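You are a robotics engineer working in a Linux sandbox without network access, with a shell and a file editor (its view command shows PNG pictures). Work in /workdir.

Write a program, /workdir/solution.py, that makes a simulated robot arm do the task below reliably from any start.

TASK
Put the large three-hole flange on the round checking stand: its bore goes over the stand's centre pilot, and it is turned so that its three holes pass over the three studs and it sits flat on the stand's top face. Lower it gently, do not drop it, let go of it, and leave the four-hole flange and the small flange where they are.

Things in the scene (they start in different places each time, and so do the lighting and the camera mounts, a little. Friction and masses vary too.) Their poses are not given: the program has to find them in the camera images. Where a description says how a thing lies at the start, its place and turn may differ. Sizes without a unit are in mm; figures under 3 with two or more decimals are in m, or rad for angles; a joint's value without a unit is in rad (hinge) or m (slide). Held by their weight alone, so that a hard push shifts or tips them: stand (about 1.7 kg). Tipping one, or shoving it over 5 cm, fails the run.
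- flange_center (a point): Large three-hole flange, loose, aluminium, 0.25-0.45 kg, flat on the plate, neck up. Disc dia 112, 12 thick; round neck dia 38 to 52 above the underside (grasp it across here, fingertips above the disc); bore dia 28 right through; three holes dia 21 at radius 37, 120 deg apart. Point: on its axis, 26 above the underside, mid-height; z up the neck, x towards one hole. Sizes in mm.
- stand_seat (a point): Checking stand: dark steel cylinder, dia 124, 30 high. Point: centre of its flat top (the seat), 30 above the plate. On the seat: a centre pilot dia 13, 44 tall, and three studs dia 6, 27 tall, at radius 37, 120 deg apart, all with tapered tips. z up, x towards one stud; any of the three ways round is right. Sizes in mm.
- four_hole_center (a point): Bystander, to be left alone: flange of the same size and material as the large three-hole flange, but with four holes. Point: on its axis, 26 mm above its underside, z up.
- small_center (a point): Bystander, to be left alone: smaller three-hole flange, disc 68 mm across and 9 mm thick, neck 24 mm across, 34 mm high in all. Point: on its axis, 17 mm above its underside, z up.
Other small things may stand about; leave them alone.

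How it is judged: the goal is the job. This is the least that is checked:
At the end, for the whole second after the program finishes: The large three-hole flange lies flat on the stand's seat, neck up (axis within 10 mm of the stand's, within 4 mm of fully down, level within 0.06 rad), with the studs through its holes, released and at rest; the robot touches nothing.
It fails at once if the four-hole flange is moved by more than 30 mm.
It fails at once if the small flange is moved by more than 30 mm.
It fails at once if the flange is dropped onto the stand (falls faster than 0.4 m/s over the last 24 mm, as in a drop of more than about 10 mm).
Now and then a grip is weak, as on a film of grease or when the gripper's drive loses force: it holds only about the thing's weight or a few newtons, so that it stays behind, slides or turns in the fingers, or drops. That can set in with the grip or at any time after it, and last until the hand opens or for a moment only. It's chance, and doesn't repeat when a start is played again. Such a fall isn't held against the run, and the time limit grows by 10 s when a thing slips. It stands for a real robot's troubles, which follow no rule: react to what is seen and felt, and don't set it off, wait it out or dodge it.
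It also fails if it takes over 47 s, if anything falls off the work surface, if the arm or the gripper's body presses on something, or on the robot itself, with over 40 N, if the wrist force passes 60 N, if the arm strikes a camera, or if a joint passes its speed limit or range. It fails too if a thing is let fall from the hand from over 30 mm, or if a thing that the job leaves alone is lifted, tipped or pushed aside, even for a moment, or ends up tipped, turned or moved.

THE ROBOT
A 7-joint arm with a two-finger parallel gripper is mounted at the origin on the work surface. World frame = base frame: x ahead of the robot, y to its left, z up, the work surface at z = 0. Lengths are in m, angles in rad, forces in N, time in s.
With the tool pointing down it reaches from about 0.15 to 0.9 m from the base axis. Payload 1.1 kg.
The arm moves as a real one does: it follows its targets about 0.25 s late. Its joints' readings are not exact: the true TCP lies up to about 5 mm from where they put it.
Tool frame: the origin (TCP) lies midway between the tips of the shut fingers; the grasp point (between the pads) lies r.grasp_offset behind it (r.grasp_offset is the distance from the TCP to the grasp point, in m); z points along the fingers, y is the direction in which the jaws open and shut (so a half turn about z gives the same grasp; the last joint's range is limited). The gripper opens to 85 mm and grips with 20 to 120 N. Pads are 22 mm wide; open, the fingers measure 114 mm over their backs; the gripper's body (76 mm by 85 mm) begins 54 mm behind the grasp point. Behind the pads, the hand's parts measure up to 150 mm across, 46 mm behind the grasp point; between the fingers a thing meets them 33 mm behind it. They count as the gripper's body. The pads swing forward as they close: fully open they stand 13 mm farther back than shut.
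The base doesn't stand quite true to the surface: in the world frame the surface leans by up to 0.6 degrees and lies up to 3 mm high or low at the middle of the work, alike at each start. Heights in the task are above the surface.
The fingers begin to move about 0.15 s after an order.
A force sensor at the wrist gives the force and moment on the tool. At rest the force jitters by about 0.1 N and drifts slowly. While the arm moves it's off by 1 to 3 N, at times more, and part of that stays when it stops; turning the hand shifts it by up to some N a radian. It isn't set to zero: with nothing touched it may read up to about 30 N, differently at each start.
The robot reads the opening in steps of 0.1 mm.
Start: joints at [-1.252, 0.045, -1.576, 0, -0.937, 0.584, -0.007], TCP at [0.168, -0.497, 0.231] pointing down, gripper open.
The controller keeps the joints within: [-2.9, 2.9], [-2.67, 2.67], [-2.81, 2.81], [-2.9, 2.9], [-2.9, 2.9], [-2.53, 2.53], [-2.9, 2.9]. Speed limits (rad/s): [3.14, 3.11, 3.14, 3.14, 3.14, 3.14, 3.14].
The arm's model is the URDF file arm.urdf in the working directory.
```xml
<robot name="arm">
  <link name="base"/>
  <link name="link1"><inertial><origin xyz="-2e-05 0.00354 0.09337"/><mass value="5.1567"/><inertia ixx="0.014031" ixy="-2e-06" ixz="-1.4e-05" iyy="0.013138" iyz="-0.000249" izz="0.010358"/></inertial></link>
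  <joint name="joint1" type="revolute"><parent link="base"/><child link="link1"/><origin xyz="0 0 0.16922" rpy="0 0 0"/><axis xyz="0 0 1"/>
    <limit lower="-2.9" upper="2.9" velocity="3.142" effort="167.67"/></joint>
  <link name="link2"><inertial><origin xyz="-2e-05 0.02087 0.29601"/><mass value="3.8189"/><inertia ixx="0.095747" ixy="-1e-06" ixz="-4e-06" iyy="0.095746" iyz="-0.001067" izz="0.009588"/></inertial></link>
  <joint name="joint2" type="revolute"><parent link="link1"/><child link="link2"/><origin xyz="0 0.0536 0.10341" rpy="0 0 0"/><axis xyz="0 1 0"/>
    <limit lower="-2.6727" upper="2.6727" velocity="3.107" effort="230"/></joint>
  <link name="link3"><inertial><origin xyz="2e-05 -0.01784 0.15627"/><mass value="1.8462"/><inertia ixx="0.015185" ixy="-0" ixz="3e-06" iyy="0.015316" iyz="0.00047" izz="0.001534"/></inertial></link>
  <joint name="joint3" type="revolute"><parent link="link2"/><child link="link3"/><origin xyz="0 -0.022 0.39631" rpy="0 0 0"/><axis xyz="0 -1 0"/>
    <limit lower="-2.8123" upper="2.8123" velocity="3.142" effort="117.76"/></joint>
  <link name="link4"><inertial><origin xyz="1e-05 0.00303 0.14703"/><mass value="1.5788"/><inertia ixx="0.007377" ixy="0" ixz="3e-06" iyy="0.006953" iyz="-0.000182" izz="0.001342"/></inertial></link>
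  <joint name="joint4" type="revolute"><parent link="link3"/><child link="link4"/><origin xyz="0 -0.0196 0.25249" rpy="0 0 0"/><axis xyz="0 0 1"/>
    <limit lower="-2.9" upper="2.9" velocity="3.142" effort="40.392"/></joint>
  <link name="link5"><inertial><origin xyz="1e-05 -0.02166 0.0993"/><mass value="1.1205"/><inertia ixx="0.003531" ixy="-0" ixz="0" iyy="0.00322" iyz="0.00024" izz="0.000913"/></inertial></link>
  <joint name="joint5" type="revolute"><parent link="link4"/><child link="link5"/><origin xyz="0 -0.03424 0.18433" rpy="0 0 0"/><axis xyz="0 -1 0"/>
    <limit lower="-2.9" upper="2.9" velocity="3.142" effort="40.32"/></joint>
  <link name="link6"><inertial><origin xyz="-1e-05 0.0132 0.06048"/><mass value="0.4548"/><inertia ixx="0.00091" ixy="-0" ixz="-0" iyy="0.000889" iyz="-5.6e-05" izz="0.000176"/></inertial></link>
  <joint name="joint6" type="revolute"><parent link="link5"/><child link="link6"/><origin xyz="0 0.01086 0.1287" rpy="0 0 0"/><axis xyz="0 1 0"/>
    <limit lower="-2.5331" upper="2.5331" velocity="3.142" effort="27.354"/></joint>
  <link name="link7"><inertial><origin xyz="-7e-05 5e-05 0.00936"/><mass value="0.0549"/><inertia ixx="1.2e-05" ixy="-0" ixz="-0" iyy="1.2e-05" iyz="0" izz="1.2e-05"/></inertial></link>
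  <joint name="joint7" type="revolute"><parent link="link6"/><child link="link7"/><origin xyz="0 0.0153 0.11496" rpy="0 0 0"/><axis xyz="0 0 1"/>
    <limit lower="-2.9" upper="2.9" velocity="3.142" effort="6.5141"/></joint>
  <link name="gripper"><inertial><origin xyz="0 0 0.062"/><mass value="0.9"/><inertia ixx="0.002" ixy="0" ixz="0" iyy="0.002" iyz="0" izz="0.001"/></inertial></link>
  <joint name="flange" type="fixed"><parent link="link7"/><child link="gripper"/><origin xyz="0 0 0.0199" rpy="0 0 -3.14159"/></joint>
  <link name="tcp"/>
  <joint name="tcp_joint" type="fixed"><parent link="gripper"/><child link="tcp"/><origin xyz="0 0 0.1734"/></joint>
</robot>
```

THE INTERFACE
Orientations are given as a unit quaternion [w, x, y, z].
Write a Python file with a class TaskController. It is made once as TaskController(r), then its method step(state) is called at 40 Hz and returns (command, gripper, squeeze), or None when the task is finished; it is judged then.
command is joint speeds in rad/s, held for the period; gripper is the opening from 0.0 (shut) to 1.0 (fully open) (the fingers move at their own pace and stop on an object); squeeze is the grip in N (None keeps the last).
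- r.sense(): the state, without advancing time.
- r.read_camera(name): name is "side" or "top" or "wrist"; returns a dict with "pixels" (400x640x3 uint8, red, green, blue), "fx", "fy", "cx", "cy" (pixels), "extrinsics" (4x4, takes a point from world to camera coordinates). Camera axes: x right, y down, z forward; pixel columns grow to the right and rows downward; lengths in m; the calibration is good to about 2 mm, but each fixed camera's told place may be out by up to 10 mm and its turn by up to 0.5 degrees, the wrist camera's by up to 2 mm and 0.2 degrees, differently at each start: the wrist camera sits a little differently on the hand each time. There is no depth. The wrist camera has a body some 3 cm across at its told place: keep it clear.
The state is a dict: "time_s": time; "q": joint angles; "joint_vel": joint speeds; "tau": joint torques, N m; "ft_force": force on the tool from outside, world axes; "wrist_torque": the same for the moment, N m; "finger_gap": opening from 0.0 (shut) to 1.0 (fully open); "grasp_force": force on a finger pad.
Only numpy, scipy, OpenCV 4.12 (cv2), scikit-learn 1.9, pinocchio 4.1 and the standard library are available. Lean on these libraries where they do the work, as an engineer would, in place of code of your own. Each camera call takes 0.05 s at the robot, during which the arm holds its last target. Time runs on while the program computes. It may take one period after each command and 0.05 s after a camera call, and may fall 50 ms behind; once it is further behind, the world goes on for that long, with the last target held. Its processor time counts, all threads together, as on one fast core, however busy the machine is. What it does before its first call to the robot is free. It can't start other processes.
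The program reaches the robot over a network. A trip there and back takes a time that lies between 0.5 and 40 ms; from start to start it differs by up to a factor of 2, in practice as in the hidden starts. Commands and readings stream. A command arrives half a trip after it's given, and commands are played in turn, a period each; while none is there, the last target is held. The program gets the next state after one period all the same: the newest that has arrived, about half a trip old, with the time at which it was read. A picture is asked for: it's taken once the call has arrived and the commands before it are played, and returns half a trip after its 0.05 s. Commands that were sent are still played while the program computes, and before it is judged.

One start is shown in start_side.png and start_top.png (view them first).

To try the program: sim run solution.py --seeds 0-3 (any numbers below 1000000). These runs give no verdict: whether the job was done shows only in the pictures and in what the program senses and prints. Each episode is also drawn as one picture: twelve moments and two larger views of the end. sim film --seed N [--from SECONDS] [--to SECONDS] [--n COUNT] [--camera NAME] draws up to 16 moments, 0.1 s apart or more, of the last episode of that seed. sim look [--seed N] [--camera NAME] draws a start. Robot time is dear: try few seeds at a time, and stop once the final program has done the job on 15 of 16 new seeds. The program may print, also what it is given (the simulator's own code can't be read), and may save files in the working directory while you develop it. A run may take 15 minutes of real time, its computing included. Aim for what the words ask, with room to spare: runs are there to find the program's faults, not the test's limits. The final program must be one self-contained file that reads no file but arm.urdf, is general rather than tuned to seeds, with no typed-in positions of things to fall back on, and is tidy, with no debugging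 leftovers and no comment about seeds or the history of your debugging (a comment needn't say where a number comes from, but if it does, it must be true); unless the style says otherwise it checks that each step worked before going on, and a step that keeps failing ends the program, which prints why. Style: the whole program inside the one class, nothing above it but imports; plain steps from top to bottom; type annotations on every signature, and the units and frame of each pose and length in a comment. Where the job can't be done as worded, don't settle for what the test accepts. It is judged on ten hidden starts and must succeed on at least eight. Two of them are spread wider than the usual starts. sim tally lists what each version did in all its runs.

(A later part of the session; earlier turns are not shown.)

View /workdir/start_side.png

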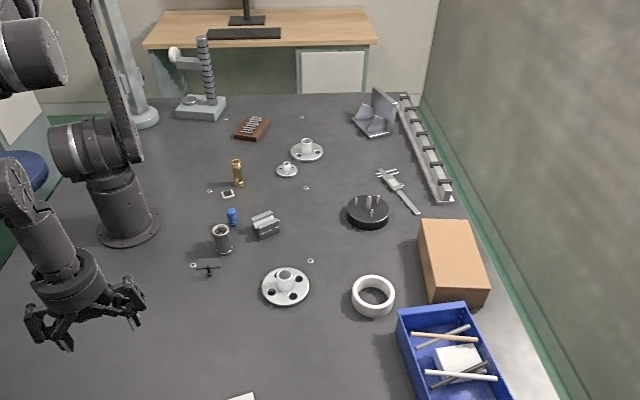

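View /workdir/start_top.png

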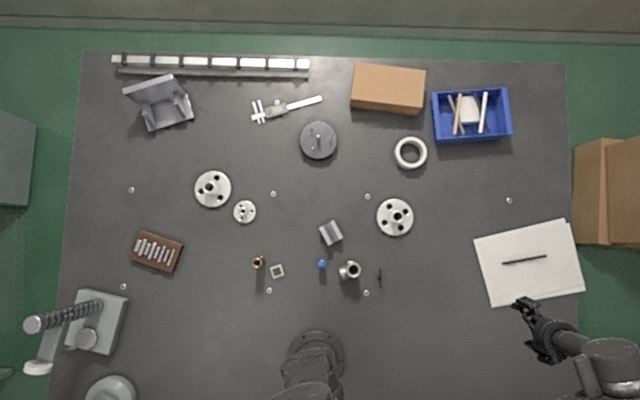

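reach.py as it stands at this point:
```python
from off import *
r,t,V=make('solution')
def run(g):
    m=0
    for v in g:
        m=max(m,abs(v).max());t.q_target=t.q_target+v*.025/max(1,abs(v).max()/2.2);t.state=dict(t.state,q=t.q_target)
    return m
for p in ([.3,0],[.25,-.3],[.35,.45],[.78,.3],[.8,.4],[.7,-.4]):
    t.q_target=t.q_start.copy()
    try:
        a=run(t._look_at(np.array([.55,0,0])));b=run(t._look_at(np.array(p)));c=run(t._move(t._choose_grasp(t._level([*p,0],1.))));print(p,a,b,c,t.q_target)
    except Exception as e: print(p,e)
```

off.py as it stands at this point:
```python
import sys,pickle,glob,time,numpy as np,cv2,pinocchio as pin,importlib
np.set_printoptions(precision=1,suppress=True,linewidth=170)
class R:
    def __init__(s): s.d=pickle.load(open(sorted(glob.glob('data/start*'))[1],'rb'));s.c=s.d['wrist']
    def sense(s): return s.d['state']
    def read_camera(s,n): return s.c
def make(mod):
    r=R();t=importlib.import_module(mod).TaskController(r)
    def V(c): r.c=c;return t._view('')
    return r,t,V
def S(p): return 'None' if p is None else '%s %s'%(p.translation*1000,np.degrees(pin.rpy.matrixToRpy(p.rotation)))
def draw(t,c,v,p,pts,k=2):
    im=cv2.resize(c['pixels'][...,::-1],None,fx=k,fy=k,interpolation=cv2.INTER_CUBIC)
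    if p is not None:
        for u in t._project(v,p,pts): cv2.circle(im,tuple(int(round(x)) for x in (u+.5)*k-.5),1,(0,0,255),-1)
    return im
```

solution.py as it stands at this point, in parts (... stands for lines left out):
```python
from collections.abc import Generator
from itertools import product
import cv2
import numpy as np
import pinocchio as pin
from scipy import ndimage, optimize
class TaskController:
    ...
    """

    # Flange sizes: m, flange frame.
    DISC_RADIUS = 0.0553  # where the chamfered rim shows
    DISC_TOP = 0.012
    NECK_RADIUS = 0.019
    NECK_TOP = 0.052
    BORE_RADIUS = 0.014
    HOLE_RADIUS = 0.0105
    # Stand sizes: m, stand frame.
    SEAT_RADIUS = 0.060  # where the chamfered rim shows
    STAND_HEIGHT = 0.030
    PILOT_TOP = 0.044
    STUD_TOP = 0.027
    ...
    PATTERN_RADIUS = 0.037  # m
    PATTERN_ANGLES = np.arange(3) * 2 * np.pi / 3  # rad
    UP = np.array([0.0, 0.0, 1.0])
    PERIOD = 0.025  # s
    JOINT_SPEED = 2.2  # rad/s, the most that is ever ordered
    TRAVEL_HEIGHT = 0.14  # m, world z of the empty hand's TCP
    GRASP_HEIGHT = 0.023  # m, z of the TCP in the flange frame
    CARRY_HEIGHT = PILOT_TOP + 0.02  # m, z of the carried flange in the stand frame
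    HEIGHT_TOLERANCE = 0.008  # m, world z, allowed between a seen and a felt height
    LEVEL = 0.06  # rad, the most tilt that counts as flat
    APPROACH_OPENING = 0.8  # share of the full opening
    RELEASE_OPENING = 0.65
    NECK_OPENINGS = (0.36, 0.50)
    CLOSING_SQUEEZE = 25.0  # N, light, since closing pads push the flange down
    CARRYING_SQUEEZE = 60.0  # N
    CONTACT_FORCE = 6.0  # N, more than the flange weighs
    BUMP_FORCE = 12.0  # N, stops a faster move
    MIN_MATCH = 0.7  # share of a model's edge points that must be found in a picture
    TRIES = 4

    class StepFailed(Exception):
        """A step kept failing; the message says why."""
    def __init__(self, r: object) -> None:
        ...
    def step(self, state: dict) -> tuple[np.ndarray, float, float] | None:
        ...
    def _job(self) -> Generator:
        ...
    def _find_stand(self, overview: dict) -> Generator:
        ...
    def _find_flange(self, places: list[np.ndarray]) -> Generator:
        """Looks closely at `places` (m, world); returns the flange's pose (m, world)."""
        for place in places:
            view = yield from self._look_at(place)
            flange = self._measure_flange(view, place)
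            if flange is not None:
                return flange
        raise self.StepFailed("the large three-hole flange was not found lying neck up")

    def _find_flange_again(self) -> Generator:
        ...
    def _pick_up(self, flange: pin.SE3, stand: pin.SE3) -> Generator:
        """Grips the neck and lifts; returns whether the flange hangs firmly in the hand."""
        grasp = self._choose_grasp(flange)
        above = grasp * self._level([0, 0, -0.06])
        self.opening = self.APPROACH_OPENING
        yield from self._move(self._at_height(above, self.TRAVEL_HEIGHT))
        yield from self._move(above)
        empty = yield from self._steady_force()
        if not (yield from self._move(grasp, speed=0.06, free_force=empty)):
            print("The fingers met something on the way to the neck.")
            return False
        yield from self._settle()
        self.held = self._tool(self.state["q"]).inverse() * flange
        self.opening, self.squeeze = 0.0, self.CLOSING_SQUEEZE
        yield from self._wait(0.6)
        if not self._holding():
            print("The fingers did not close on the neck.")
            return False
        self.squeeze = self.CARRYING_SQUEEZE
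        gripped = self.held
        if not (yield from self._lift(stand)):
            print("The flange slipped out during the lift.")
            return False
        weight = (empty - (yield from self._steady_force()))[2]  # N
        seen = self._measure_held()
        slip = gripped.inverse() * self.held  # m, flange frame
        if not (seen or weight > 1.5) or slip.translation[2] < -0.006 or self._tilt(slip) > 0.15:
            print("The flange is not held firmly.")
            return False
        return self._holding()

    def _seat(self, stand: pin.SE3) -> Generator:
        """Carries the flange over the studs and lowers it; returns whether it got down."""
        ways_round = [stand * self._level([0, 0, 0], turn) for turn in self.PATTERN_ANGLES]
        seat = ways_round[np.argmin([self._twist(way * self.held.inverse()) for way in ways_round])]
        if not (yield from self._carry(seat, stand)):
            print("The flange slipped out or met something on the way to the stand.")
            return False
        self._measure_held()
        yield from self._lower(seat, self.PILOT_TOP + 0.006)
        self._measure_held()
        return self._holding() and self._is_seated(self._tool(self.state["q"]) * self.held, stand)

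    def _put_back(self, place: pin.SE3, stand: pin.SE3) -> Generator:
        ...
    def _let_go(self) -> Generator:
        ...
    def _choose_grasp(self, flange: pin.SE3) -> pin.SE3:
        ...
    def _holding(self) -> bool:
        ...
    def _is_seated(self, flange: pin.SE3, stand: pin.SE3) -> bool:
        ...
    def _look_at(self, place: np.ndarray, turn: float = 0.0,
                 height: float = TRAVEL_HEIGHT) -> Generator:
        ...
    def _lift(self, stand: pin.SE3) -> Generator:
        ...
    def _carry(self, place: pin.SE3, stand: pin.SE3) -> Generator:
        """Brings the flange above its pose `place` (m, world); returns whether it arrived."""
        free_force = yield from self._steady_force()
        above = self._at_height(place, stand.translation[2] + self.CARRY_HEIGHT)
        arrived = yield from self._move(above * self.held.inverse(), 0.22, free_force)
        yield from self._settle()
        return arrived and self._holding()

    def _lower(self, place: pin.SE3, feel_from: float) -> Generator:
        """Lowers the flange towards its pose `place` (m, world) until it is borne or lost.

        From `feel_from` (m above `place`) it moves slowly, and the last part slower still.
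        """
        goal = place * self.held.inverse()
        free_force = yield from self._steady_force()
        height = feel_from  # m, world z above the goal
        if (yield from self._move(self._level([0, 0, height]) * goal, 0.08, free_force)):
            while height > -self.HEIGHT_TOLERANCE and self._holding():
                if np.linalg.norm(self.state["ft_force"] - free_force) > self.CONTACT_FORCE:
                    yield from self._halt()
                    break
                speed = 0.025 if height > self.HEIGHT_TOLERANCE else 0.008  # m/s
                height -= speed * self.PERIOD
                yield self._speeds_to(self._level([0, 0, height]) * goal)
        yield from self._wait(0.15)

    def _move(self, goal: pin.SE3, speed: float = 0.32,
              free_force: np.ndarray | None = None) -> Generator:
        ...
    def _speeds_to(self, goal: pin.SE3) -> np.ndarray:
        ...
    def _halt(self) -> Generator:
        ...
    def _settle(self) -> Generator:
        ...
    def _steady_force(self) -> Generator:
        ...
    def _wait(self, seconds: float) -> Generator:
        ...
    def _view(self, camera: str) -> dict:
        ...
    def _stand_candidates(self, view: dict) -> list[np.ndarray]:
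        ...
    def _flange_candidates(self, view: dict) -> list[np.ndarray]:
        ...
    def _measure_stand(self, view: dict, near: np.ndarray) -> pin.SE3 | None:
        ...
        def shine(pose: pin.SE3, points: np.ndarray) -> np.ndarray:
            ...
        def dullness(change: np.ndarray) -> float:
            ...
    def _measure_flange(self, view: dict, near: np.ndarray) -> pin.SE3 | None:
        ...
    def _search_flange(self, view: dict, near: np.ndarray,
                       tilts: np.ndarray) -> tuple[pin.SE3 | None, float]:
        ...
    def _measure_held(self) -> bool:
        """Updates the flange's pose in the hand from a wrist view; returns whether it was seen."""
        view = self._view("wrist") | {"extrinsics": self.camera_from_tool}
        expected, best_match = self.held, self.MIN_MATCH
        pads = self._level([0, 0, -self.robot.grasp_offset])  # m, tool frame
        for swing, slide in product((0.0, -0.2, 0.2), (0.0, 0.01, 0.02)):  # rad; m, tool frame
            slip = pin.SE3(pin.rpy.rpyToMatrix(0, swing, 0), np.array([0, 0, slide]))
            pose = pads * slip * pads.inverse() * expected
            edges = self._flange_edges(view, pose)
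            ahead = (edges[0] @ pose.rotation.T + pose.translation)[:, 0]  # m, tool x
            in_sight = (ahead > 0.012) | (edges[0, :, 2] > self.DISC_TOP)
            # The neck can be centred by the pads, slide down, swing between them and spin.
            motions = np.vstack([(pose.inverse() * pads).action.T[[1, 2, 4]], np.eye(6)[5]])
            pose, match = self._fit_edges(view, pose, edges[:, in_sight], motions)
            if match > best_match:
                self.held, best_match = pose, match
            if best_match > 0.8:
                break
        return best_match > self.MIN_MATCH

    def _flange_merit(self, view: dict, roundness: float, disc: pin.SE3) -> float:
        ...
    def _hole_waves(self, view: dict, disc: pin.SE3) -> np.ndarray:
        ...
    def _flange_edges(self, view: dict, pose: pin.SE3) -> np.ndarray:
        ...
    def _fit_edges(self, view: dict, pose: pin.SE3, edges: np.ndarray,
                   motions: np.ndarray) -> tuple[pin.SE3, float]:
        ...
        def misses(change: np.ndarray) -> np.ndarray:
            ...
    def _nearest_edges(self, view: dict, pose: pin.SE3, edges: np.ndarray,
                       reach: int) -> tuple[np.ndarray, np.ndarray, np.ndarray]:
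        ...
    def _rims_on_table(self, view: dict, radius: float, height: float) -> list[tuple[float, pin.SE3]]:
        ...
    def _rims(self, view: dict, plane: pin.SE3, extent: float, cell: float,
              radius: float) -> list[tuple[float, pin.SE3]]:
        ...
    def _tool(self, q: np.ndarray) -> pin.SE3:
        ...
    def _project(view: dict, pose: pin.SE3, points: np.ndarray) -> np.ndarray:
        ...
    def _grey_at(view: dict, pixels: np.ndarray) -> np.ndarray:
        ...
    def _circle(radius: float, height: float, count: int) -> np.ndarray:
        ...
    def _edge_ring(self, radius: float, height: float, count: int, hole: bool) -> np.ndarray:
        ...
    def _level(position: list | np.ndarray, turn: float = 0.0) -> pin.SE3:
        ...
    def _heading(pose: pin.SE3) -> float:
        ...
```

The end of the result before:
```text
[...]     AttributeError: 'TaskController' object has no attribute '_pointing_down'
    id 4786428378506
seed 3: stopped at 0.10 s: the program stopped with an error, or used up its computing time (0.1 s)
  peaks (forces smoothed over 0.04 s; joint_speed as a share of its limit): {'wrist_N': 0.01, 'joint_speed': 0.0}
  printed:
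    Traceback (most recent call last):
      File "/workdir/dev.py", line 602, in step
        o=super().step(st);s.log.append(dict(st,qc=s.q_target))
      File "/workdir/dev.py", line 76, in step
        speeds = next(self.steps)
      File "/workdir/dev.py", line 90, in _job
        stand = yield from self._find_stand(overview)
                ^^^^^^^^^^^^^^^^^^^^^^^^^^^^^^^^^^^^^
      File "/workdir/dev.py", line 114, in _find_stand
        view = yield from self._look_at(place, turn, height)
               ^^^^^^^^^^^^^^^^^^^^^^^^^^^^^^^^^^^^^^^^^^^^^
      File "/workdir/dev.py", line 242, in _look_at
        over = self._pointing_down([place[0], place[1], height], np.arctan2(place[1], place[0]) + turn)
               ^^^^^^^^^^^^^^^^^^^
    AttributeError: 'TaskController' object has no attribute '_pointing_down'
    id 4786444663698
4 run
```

```bash
cd /workdir; grep -c "def _pointing_down" solution.py || cat >> solution.py <<'E'

    @staticmethod
    def _tilt(pose: pin.SE3) -> float:
        """Angle (rad) between a pose's z axis and that of the frame it is given in."""
        return float(np.arccos(np.clip(pose.rotation[2, 2], -1, 1)))

    def _twist(self, tool: pin.SE3) -> float:
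        """How far (rad) the x axis of a tool pose (m, world) is from facing away from the base."""
        bearing = np.arctan2(tool.translation[1], tool.translation[0])
        return abs(np.angle(np.exp(1j * (self._heading(tool) - bearing))))

    @staticmethod
    def _pointing_down(position: list, turn: float) -> pin.SE3:
        """A tool pose at `position` (m) with heading `turn` (rad), in the caller's frame."""
        return pin.SE3(pin.rpy.rpyToMatrix(np.pi, 0.0, float(turn)), np.array(position, float))

    @staticmethod
    def _at_height(pose: pin.SE3, height: float) -> pin.SE3:
        """A pose (m, world) moved straight up or down to `height` (m, world z)."""
        return pin.SE3(pose.rotation, np.r_[pose.translation[:2], height])
E
python reach.py; python -c "
import re,solution,pinocchio as pin
s=open('solution.py').read()
print([n for n in set(re.findall(r'self\.(\w+)',s)) if not hasattr(solution.TaskController,n)], bool(pin.SE3.Identity()))"
```

```text
0
[0.3, 0] 1.3977068288879346 1.24556832712595 1.7001881211349223 [-0.  -0.4 -2.4 -0.  -0.7  0.4 -1. ]
[0.25, -0.3] 1.3977068288879346 1.4397305669142169 0.6395546466179058 [-0.9 -0.1 -2.2  0.  -0.7  0.4  0.2]
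[0.35, 0.45] 1.3977068288879346 1.265124953923693 0.5263328052306315 [ 0.9  0.3 -1.7 -0.  -0.6  0.5 -0.1]
[0.78, 0.3] 1.3977068288879346 1.3941345812941464 1.6889280999909495 [ 0.4  0.9 -0.8  0.  -0.6  0.7 -0.6]
[0.8, 0.4] 1.3977068288879346 1.5697547944083734 1.4881561614048366 [ 0.5  1.1 -0.5  0.  -0.6  0.9 -0.5]
[0.7, -0.4] 1.3977068288879346 1.1680887764439163 1.5968848826362403 [-0.5  0.9 -1.  -0.  -0.6  0.7  0.6]
['steps', 'held', 'robot', 'opening', 'camera_from_tool', 'q_target', 'model', 'q_start', 'tcp', 'state', 'squeeze', 'data'] True
```

```bash
cd /workdir; cat solution.py devtail.py > dev.py; sim run dev.py --seeds 0-3
```

```text
seed 0: ran (18.51 s)
  peaks (forces smoothed over 0.04 s; joint_speed as a share of its limit): {'wrist_N': 21.66, 'joint_speed': 0.53}
  printed:
    id 5271372060165
    2.4 stand [613.1 -80.3  30.7] [ 0.  -0.  64.9] 
    3.8 flange [ 467.6 -120.1    2.7] [ 0.  -0.  25.1] 1.00 1.00 1.00 1.00
    8.6 held True [-0.1  0.4 26.9] [-179.9    1.3    0.9] gap 0.419 F 60 | 0.94
    10.7 held True [-0.7  1.  26.7] [-179.9    0.5   -0.1] gap 0.419 F 60 | 0.81
    14.5 held True [ 1.1  1.2 26.2] [-179.9    2.8    0.1] gap 0.419 F 61 | 0.87
    14.5 seated True [-0.7 -3.  -0.4] [   0.1   -2.5 -120.2] 
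    17.2 flange [616.1 -82.   32.7] [  0.    0.  -55.3] 0.96 0.96 0.96 0.94
    17.2 seated True [-0.3 -3.5  1.9] [   0.     0.  -120.2] 
    The flange is seated on the stand.
seed 1: ran (18.13 s)
  peaks (forces smoothed over 0.04 s; joint_speed as a share of its limit): {'wrist_N': 19.25, 'joint_speed': 0.43}
  printed:
    id 5271619379071
    2.6 stand [587.9  32.   29. ] [ 0.  -0.  40.5] 
    4.2 flange [467.5 332.6  -2. ] [  0.    0.  -54.7] 0.99 0.99 0.99 0.99
    8.8 held True [-2.2 -1.3 23.6] [178.3   1.  120.5] gap 0.420 F 60 | 0.91
    10.8 held True [-2.2 -1.2 23.7] [178.2   1.  120.3] gap 0.420 F 60 | 0.89
    14.2 held True [-2.6 -0.6 22.9] [177.7   1.2 119.7] gap 0.420 F 61 | 0.89
    14.2 seated True [ 1.3 -2.   2.2] [  -0.2   -0.3 -119.5] 
    16.8 flange [590.9  31.5  30.3] [ 0.  -0.  40.6] 0.96 0.96 0.96 0.96
    16.8 seated True [ 2.  -2.3  1.2] [ 0.  -0.   0.2] 
    The flange is seated on the stand.
seed 2: ran (18.08 s)
  peaks (forces smoothed over 0.04 s; joint_speed as a share of its limit): {'wrist_N': 19.81, 'joint_speed': 0.44}
  printed:
    id 5271495726653
    2.5 stand [647.7 -52.7  28.8] [ 0.  -0.  91.5] 
    4.1 flange [ 427.1 -233.7    2.5] [ 0.  -0.   8.7] 0.99 0.99 0.99 0.99
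    8.9 held True [-0.2  0.2 26.8] [-179.9    1.3    0.7] gap 0.419 F 60 | 0.94
    10.8 held True [-0.9  0.8 26.5] [-179.9    0.3   -0.3] gap 0.419 F 60 | 0.87
    14.4 held True [ 0.5  1.2 26.2] [-179.9    2.1   -0.5] gap 0.419 F 61 | 0.94
    14.4 seated True [-1.4 -2.5  0.4] [   0.    -2.  -119.7] 
    16.7 flange [650.3 -54.2  31.3] [  0.    0.  -28.6] 0.99 0.99 0.99 1.00
    16.7 seated True [-1.5 -2.6  2.5] [   0.     0.  -120.1] 
    The flange is seated on the stand.
seed 3: ran (18.54 s)
  peaks (forces smoothed over 0.04 s; joint_speed as a share of its limit): {'wrist_N': 17.28, 'joint_speed': 0.53}
  printed:
    id 5271276746326
    2.3 stand [ 601.4 -112.9   31.1] [ 0.  -0.  28.2] 
    3.9 flange [651.3 205.4  -1.3] [  0.    0.  -24.2] 1.00 1.00 1.00 1.00
    8.7 held True [-1.   0.4 22.7] [180.   -0.8   0.5] gap 0.419 F 60 | 0.90
    10.8 held True [-0.6  0.7 25.7] [179.9   1.   -0.5] gap 0.419 F 60 | 0.73 0.72 0.73 0.72 0.75 0.39 0.72 0.75 0.73
    14.6 held True [ 0.4  1.2 24.5] [179.9   2.   -0.7] gap 0.419 F 61 | 0.77 0.80 0.44 0.77 0.79 0.55 0.80
    14.6 seated True [ 2.2 -1.5 -0.7] [-0.1 -1.1  0.2] 
    17.2 flange [ 603.2 -114.4   32.4] [ 0.  -0.  27.7] 0.96 0.96 0.97 0.97
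    17.2 seated True [ 0.9 -2.1  1.3] [ 0.   0.  -0.5] 
    The flange is seated on the stand.
seed 0 drawn, picture: /workdir/pics/film_15_0.png
seed 1 drawn, picture: /workdir/pics/film_15_1.png
seed 2 drawn, picture: /workdir/pics/film_15_2.png
seed 3 drawn, picture: /workdir/pics/film_15_3.png
4 run
```

```bash
cd /workdir; cat > show.py <<'E'
from off import *
r,t,V=make('solution');rows=[]
for id in sys.argv[1:]:
    W,L=pickle.load(open(f'data/run_{id}.pkl','rb'));row=[]
    for v in W:
        if 'kind' not in v: continue
        c={'pixels':np.dstack([v['grey']]*3)};p=v['out']
        if v['kind']=='held': v=v|{'extrinsics':t.camera_from_tool}
        pts=None if p is None else np.vstack([t._circle(.06,0,40),t._circle(.037,.027,3)]) if v['kind']=='stand' else t._flange_edges(v,p)[0][::2]
        y=120 if v['kind']=='held' else 30
        row.append(draw(t,c,v,p,pts,1)[y:y+260,150:410])
    rows.append(row)
n=max(map(len,rows));cv2.imwrite('m.png',np.vstack([np.hstack(r+[r[0]*0]*(n-len(r))) for r in rows]))
E
cat > trace.py <<'E'
from off import *
r,t,V=make('solution');W,L=pickle.load(open(f'data/run_{sys.argv[1]}.pkl','rb'));a,b,k=map(float,sys.argv[2:])
for l in L[::int(k)]:
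    if a<l['time_s']<b: print('%.2f'%l['time_s'],t._tool(l['qc']).translation*1000,t._tool(l['q']).translation*1000,l['ft_force']-L[0]['ft_force'],'%.3f %.0f'%(l['finger_gap'],l['grasp_force']))
E
python show.py 5271372060165 5271619379071 5271495726653 5271276746326; python trace.py 5271372060165 6 15.3 4
```

View /workdir/m.png

View /workdir/pics/film_15_0.png

```text
6.10 [ 467.6 -120.1   35.5] [ 468.1 -120.2   61.7] [-0.4 -0.1  0.4] 0.800 0
6.20 [ 467.6 -120.1   29.2] [ 467.9 -120.2   51.5] [-0.8 -0.6  0.2] 0.800 0
6.30 [ 467.6 -120.1   26.2] [ 467.8 -120.2   42.1] [-1.2 -1.1 -0.1] 0.800 0
6.40 [ 467.6 -120.1   25.7] [ 467.7 -120.1   34.8] [-0.8 -0.5 -0.6] 0.800 0
6.50 [ 467.6 -120.1   25.7] [ 467.8 -120.2   30.3] [-1.2 -0.5 -0.3] 0.800 0
6.60 [ 467.6 -120.1   25.7] [ 468.4 -120.3   28.2] [-0.8 -0.6 -0.1] 0.800 0
6.70 [ 467.6 -120.1   25.7] [ 468.9 -120.5   27.4] [-0.4 -0.4  0.1] 0.800 0
6.80 [ 467.6 -120.1   25.7] [ 469.2 -120.5   27. ] [-0.8 -0.4  0. ] 0.800 0
6.90 [ 467.6 -120.1   25.7] [ 469.2 -120.5   26.8] [-0.7 -0.5  0. ] 0.772 0
7.00 [ 467.6 -120.1   25.7] [ 468.8 -120.4   26.6] [-0.8 -0.3 -0. ] 0.604 0
7.10 [ 467.6 -120.1   25.7] [ 468.5 -120.5   26.6] [-3.2 -1.1 14.4] 0.432 27
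7.20 [ 467.6 -120.1   25.7] [ 468.6 -120.5   26.6] [-1.4  1.2 10.4] 0.432 25
7.30 [ 467.6 -120.1   25.7] [ 468.6 -120.5   26.6] [-1.4  1.2 10.6] 0.432 25
7.40 [ 467.6 -120.1   26.7] [ 468.7 -120.6   26.8] [-2.4  0.7 21.8] 0.420 59
7.50 [ 467.6 -120.1   32.4] [ 468.7 -120.6   26.8] [-2.4  0.7 19.6] 0.420 59
7.60 [ 467.6 -120.1   44.2] [ 468.7 -120.6   26.9] [0.2 0.  8.2] 0.419 59
7.70 [ 467.6 -120.1   60.9] [ 466.7 -120.    28.5] [-1.1 -0.1 -4.9] 0.419 60
7.80 [ 467.6 -120.1   79.7] [ 464.5 -119.4   35.7] [-0.8  0.  -4.7] 0.419 60
7.90 [ 467.6 -120.1   97.2] [ 464.2 -119.4   49.8] [-1.1  0.4 -3.8] 0.419 60
8.00 [ 467.6 -120.1  110.4] [ 467.  -120.2   68.4] [-1.2 -0.8 -3.7] 0.419 60
8.10 [ 467.6 -120.1  117.6] [ 468.6 -120.5   86.6] [-0.6 -0.5 -2.9] 0.419 60
8.20 [ 467.6 -120.1  119.4] [ 469.1 -120.7  101.1] [-1.3 -0.2 -2.9] 0.419 60
8.30 [ 467.6 -120.1  119.4] [ 469.  -120.7  110.8] [-0.3 -0.7 -3.1] 0.419 60
8.40 [ 467.6 -120.1  119.4] [ 468.5 -120.5  115.8] [-0.7 -0.6 -3.1] 0.419 60
8.50 [ 467.6 -120.1  119.4] [ 468.  -120.4  117.8] [-0.6 -0.4 -3.6] 0.419 60
8.60 [ 467.6 -120.1  119.4] [ 467.7 -120.3  118.6] [-0.6 -0.6 -3.9] 0.419 60
8.76 [ 467.6 -120.1  119.4] [ 467.8 -120.3  119.4] [-0.5 -0.4 -3.8] 0.419 60
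8.86 [ 468.8 -119.8  119.5] [ 467.9 -120.4  119.7] [-0.7 -0.5 -4. ] 0.419 60
8.96 [ 472.6 -118.8  119.5] [ 468.  -120.4  119.9] [-0.8 -0.7 -3.9] 0.419 60
9.06 [ 479.7 -116.9  119.6] [ 468.7 -120.6  120.9] [-1.3 -0.7 -4. ] 0.419 60
9.16 [ 490.5 -114.   119.8] [ 471.1 -120.4  122.5] [-0.9 -0.6 -3.4] 0.419 60
9.26 [ 504.4 -110.2  120. ] [ 476.5 -119.   122.9] [-1.  -0.7 -3.6] 0.419 60
9.36 [ 520.8 -105.8  120.2] [ 485.1 -116.8  123.1] [-1.  -0.1 -3.6] 0.419 60
9.46 [ 538.5 -101.   120.5] [ 496.8 -113.9  123.3] [-1.2 -0.9 -3.1] 0.419 60
9.56 [556.3 -96.2 120.7] [ 511.1 -110.5  123.7] [-0.4 -0.5 -4. ] 0.419 60
9.66 [573.1 -91.7 121. ] [ 527.3 -106.7  124.1] [ 0.2 -1.  -3.1] 0.419 60
9.76 [587.7 -87.7 121.2] [ 544.3 -102.7  124.4] [ 0.1 -0.2 -3.5] 0.419 60
9.86 [599.3 -84.6 121.4] [561.  -98.2 124.6] [-0.9 -0.4 -3.8] 0.419 60
9.96 [607.4 -82.4 121.5] [576.4 -94.  124.7] [-1.   0.3 -4.6] 0.419 60
10.06 [612.  -81.1 121.6] [589.4 -90.5 124.8] [ 0.2  1.1 -3.7] 0.419 60
10.16 [613.7 -80.7 121.6] [599.4 -87.8 124.9] [-0.3  1.  -4.6] 0.419 60
10.26 [613.9 -80.7 121.6] [606.1 -85.9 124.9] [-0.7  0.4 -4.3] 0.419 60
10.36 [613.9 -80.7 121.6] [610.5 -84.9 125. ] [-0.  -0.4 -3.9] 0.419 60
10.46 [613.9 -80.7 121.6] [612.8 -83.9 124.8] [ 0.   0.1 -3.9] 0.419 60
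10.56 [613.9 -80.7 121.6] [613.8 -82.7 124. ] [-0.1  0.1 -3.7] 0.419 60
10.66 [613.9 -80.7 121.6] [614.1 -81.8 123.2] [ 0.1 -0.2 -3.6] 0.419 60
10.81 [613.9 -80.6 121.5] [614.4 -81.2 122.7] [-0.3 -0.1 -3.6] 0.419 60
10.91 [614.1 -80.6 115.7] [614.4 -81.  122.5] [-0.  -0.  -3.6] 0.419 60
11.01 [614.5 -80.5 108.1] [614.4 -80.7 122.1] [-0.2 -0.2 -3.5] 0.419 60
11.11 [614.5 -80.5 106.2] [616.2 -79.9 120.4] [ 0.4 -0.6 -3.3] 0.419 60
11.21 [614.5 -80.5 103.7] [615.6 -79.2 115.2] [-0.6  0.7 -4.1] 0.419 60
11.31 [614.5 -80.5 101.2] [614.8 -79.7 110.2] [-0.4 -0.4 -3.8] 0.419 60
11.41 [614.5 -80.5  98.7] [614.8 -80.  106.7] [ 0.  -0.4 -4.2] 0.419 60
11.51 [614.5 -80.5  96.2] [615.  -80.3 103.9] [-0.1  0.  -4.1] 0.419 60
11.61 [614.5 -80.5  93.7] [615.  -80.4 101.2] [-0.4 -0.1 -3.6] 0.419 60
11.71 [614.5 -80.5  91.2] [615.  -80.5  98.6] [-0.2 -0.1 -3.5] 0.419 60
11.81 [614.5 -80.5  88.7] [615.  -80.6  96. ] [-0.3 -0.1 -3.6] 0.419 60
11.91 [614.5 -80.5  86.2] [615.  -80.6  93.5] [ 0.1 -0.  -3.4] 0.419 60
12.01 [614.5 -80.5  83.7] [615.  -80.6  90.9] [-0.2 -0.2 -4. ] 0.419 60
12.11 [614.5 -80.5  81.2] [615.1 -80.6  88.4] [-0.1 -0.1 -3.7] 0.419 60
12.21 [614.5 -80.5  78.7] [615.  -80.6  85.9] [-0.2 -0.2 -3.5] 0.419 60
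12.31 [614.5 -80.5  76.2] [615.  -80.6  83.4] [-0.2  0.1 -3.7] 0.419 60
12.41 [614.5 -80.5  73.7] [615.1 -80.6  80.9] [-0.5  0.3 -3.8] 0.419 60
12.51 [614.5 -80.5  71.2] [615.1 -80.6  78.4] [-0.2  0.5 -3.9] 0.419 60
12.61 [614.5 -80.5  68.7] [615.1 -80.6  75.9] [-0.3  0.4 -3.6] 0.419 60
12.71 [614.5 -80.5  66.2] [615.1 -80.6  73.4] [-0.3 -0.2 -3.5] 0.419 60
12.81 [614.5 -80.5  64.5] [615.1 -80.6  70.9] [-0.2  0.3 -3.7] 0.419 60
12.91 [614.5 -80.5  63.7] [615.  -80.6  68.5] [-0.2 -0.1 -3.9] 0.419 60
13.01 [614.5 -80.5  62.9] [615.  -80.6  66.5] [-0.  -0.3 -3.7] 0.419 60
13.11 [614.5 -80.5  62.1] [615.  -80.6  65.2] [-0.1  0.2 -3.7] 0.419 60
13.21 [614.5 -80.5  61.3] [615.1 -80.7  64.3] [-0.1 -0.  -3.6] 0.419 60
13.31 [614.5 -80.5  60.5] [615.1 -80.7  63.5] [-0.1 -0.1 -3.8] 0.419 60
13.41 [614.5 -80.5  59.7] [615.1 -80.6  62.6] [-0.2  0.  -3.7] 0.419 60
13.51 [614.5 -80.5  58.9] [615.1 -80.6  61.8] [-0.3  0.2 -3.6] 0.419 60
13.61 [614.5 -80.5  58.1] [615.1 -80.7  61. ] [-0.2  0.1 -3.7] 0.419 60
13.71 [614.5 -80.5  57.3] [615.1 -80.7  60.1] [-0.3 -0.  -3.7] 0.419 60
13.81 [614.5 -80.5  56.5] [615.1 -80.7  59.3] [-0.3 -0.1 -3.6] 0.419 60
13.91 [614.5 -80.5  55.7] [615.1 -80.7  58.5] [-0.3  0.  -3.5] 0.419 60
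14.01 [614.5 -80.5  54.9] [615.1 -80.7  57.7] [-0.3  0.1 -3.4] 0.419 60
14.11 [614.5 -80.5  54.1] [615.2 -80.7  57.1] [-0.6  0.4 -1.3] 0.419 60
14.21 [614.5 -80.5  53.3] [615.6 -80.7  56.7] [-0.9  0.5  0.7] 0.419 61
14.31 [615.7 -80.7  56.6] [615.8 -80.8  56.6] [-2.3  0.5  6.7] 0.419 61
14.41 [615.7 -80.7  56.6] [616.  -80.8  56.5] [-2.3  0.5  7.1] 0.419 61
14.56 [615.7 -80.7  56.6] [616.  -80.8  56.5] [-2.2  0.3  7.2] 0.419 61
14.66 [615.7 -80.7  56.6] [616.  -80.8  56.5] [-2.3  0.4  7.1] 0.419 61
14.76 [615.7 -80.7  56.6] [616.1 -80.8  56.4] [-0.5  0.1 -0.2] 0.574 0
14.86 [615.7 -80.7  56.6] [616.1 -80.8  56.4] [-0.5 -0.  -0.3] 0.649 0
14.96 [615.7 -80.7  56.7] [616.1 -80.8  56.5] [-0.1  0.1  0.2] 0.650 0
15.06 [615.8 -80.8  64.7] [616.1 -80.8  56.5] [-0.2  0.2  0. ] 0.650 0
15.16 [615.8 -80.9  84.3] [616.1 -80.8  56.5] [-0.3  0.1 -0.1] 0.650 0
15.26 [615.9 -81.   99.4] [614.4 -80.6  59.7] [-0.6  0.1 -1.5] 0.650 0
```

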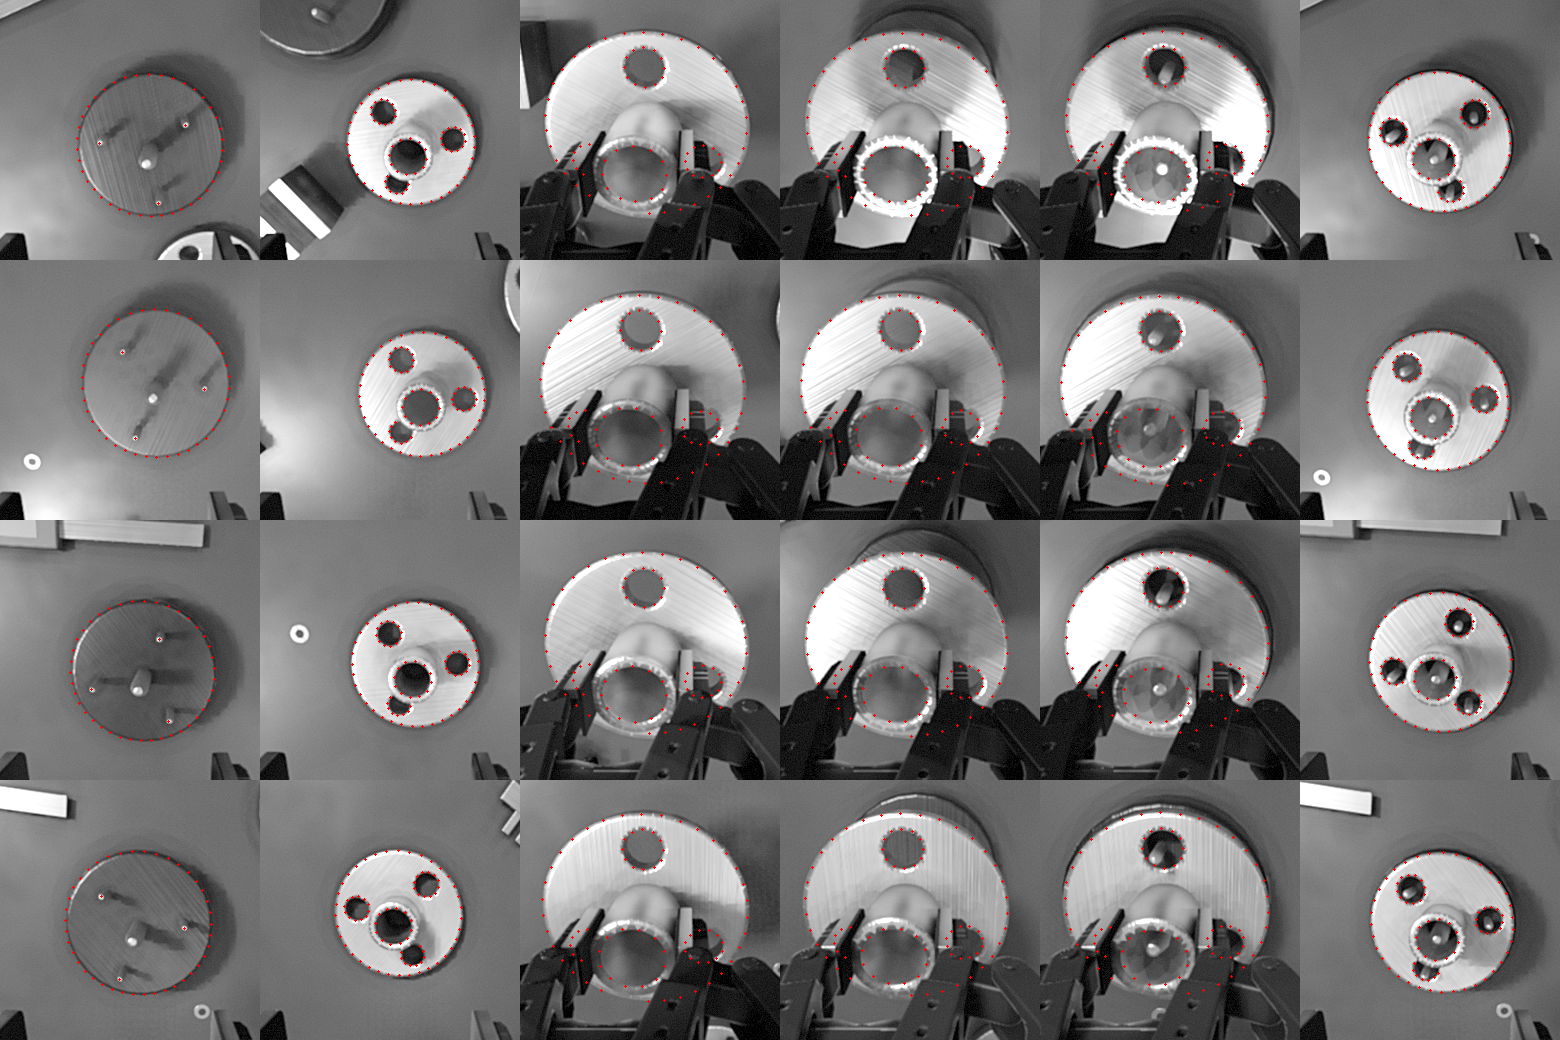

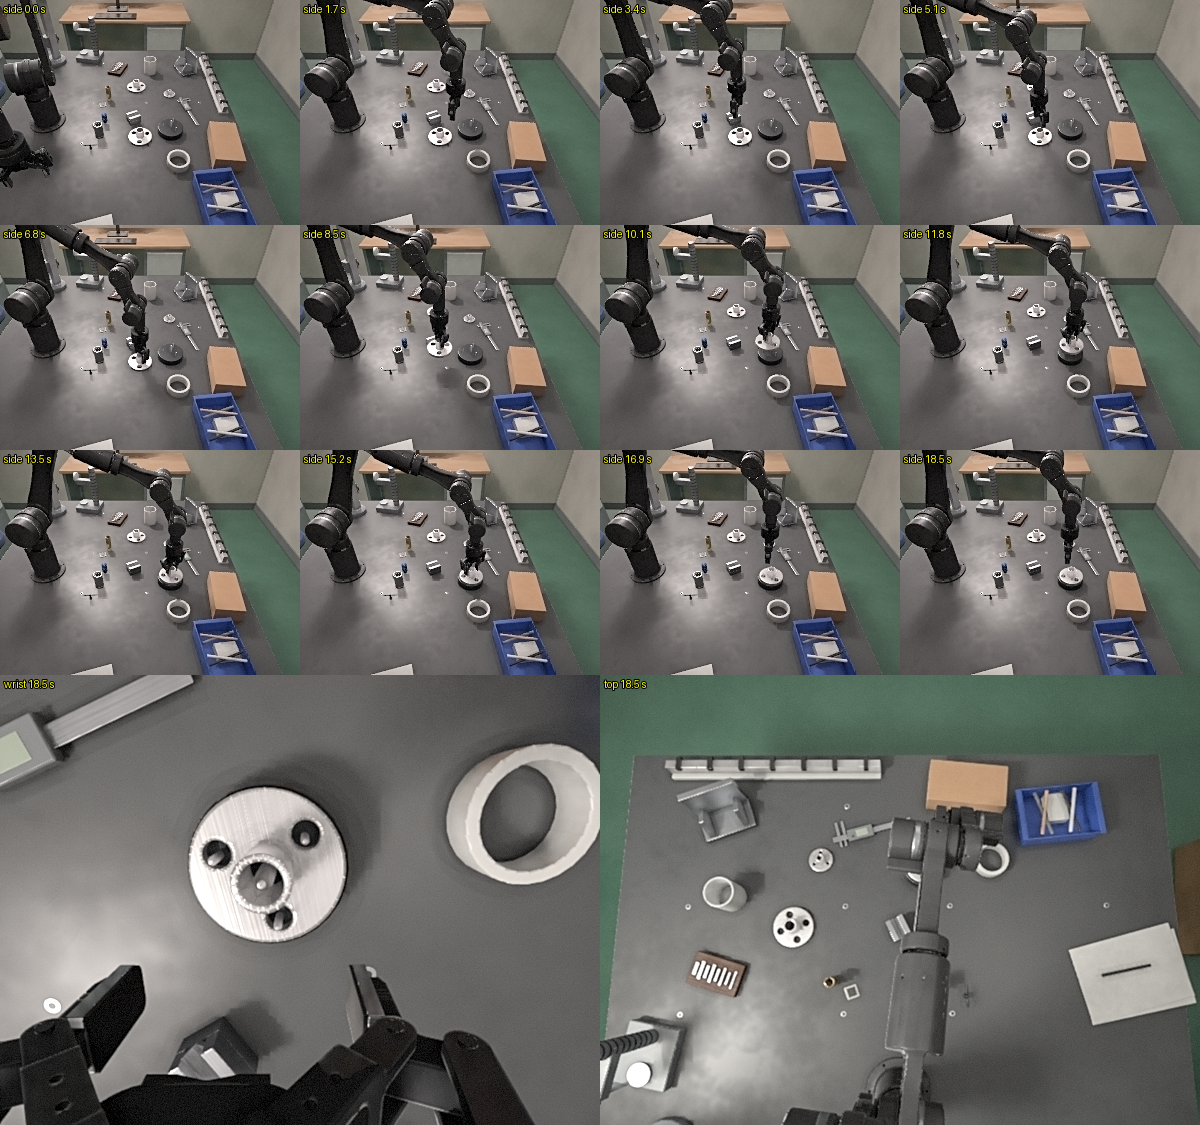

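```bash
cd /workdir; python - <<'E'
s=open('solution.py').read()
def rep(a,b):
    global s
    assert s.count(a)==1,a
    s=s.replace(a,b)
rep("BORE_RADIUS = 0.014","BORE_RADIUS = 0.0146  # where the chamfered edge shows")
rep('''        expected, best_match = self.held, self.MIN_MATCH
''','''        best, to_beat = None, self.MIN_MATCH
''')
rep("pads.inverse() * expected","pads.inverse() * self.held")
rep('''            if match > best_match:
                self.held, best_match = pose, match
            if best_match > 0.8:
                break
        return best_match > self.MIN_MATCH
''','''            if match > to_beat:
                best, to_beat = pose, match + 0.05
            if match > 0.85:
                break
        if best is None:
            return False
        change = self.held.inverse() * best  # m, flange frame
        if abs(change.translation[2]) > 0.004 or self._tilt(change) > 0.08:
            self.held = best
        else:
            # So small a slide or swing is within the fit's noise: take centring and spin only.
            centring = (best.translation - self.held.translation) * [0, 1, 0]  # m, tool frame
            self.held = self._level(centring) * self.held * self._level([0, 0, 0], self._heading(change))
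        return True
''')
rep('''        yield from self._lower(seat, self.PILOT_TOP + 0.006)
        self._measure_held()
        return self._holding() and self._is_seated(self._tool(self.state["q"]) * self.held, stand)
''','''        borne = yield from self._lower(seat, self.PILOT_TOP + 0.006)
        self._measure_held()
        offset = seat.inverse() * self._tool(self.state["q"]) * self.held  # m, stand frame
        if not (borne and self._holding() and offset.translation[2] < self.HEIGHT_TOLERANCE):
            print("The flange slipped out or stuck on its way down to the seat.")
            return False
        return True
''')
rep('''until it is borne or lost.''','''; returns whether it is borne.''');s=s.replace("world) ; returns","world); returns")
rep("while height > -self.HEIGHT_TOLERANCE and","while height > -1.5 * self.HEIGHT_TOLERANCE and")
rep('''        yield from self._wait(0.15)
''','''        yield from self._wait(0.15)
        return touched or (self.state["ft_force"] - free_force)[2] > self.FELT_WEIGHT
''')
rep('''        if (yield from self._move(self._level([0, 0, height]) * goal, 0.08, free_force)):
            while height > -1.5 * self.HEIGHT_TOLERANCE and self._holding():
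                if np.linalg.norm(self.state["ft_force"] - free_force) > self.CONTACT_FORCE:
                    yield from self._halt()
                    break
                speed = 0.025 if height > self.HEIGHT_TOLERANCE else 0.008  # m/s
                height -= speed * self.PERIOD
                yield self._speeds_to(self._level([0, 0, height]) * goal)
''','''        touched = not (yield from self._move(self._level([0, 0, height]) * goal, 0.05, free_force))
        while not touched and self._holding() and height > -1.5 * self.HEIGHT_TOLERANCE:
            speed = 0.025 if height > self.HEIGHT_TOLERANCE else 0.008  # m/s
            height -= speed * self.PERIOD
            yield self._speeds_to(self._level([0, 0, height]) * goal)
            touched = np.linalg.norm(self.state["ft_force"] - free_force) > self.CONTACT_FORCE
            if touched:
                yield from self._halt()
''')
rep("weight > 1.5","weight > self.FELT_WEIGHT")
rep("    CONTACT_FORCE =","    FELT_WEIGHT = 1.5  # N, less than the flange weighs\n    CONTACT_FORCE =")
open('solution.py','w').write(s)
E
cat > replay.py <<'E'
from off import *
r,t,V=make('solution');fe=t._fit_edges;ms=[]
def f(*a):
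    o=fe(*a);ms.append(round(o[1],2));return o
t._fit_edges=f
for fn in sorted(glob.glob('data/run_*')):
    for v in pickle.load(open(fn,'rb'))[0]:
        if v.get('kind')=='held':
            ms.clear();t.held=v['held'];t._view=lambda n:v|{'grey':v['grey'].astype('f4')};print(fn[9:-4],t._measure_held(),S(v['held'].inverse()*t.held),ms)
E
python replay.py && cat solution.py devtail.py > dev.py && sim run dev.py --seeds 12,20,25,32,44,47
```

```text
Traceback (most recent call last):
  File "/workdir/replay.py", line 9, in <module>
    ms.clear();t.held=v['held'];t._view=lambda n:v|{'grey':v['grey'].astype('f4')};print(fn[9:-4],t._measure_held(),S(v['held'].inverse()*t.held),ms)
                                                                                                  ~~~~~~~~~~~~~~~^^
  File "/workdir/solution.py", line 455, in _measure_held
    pads = self._level([0, 0, -self.robot.grasp_offset])  # m, tool frame
                               ^^^^^^^^^^^^^^^^^^^^^^^
AttributeError: 'R' object has no attribute 'grasp_offset'
```

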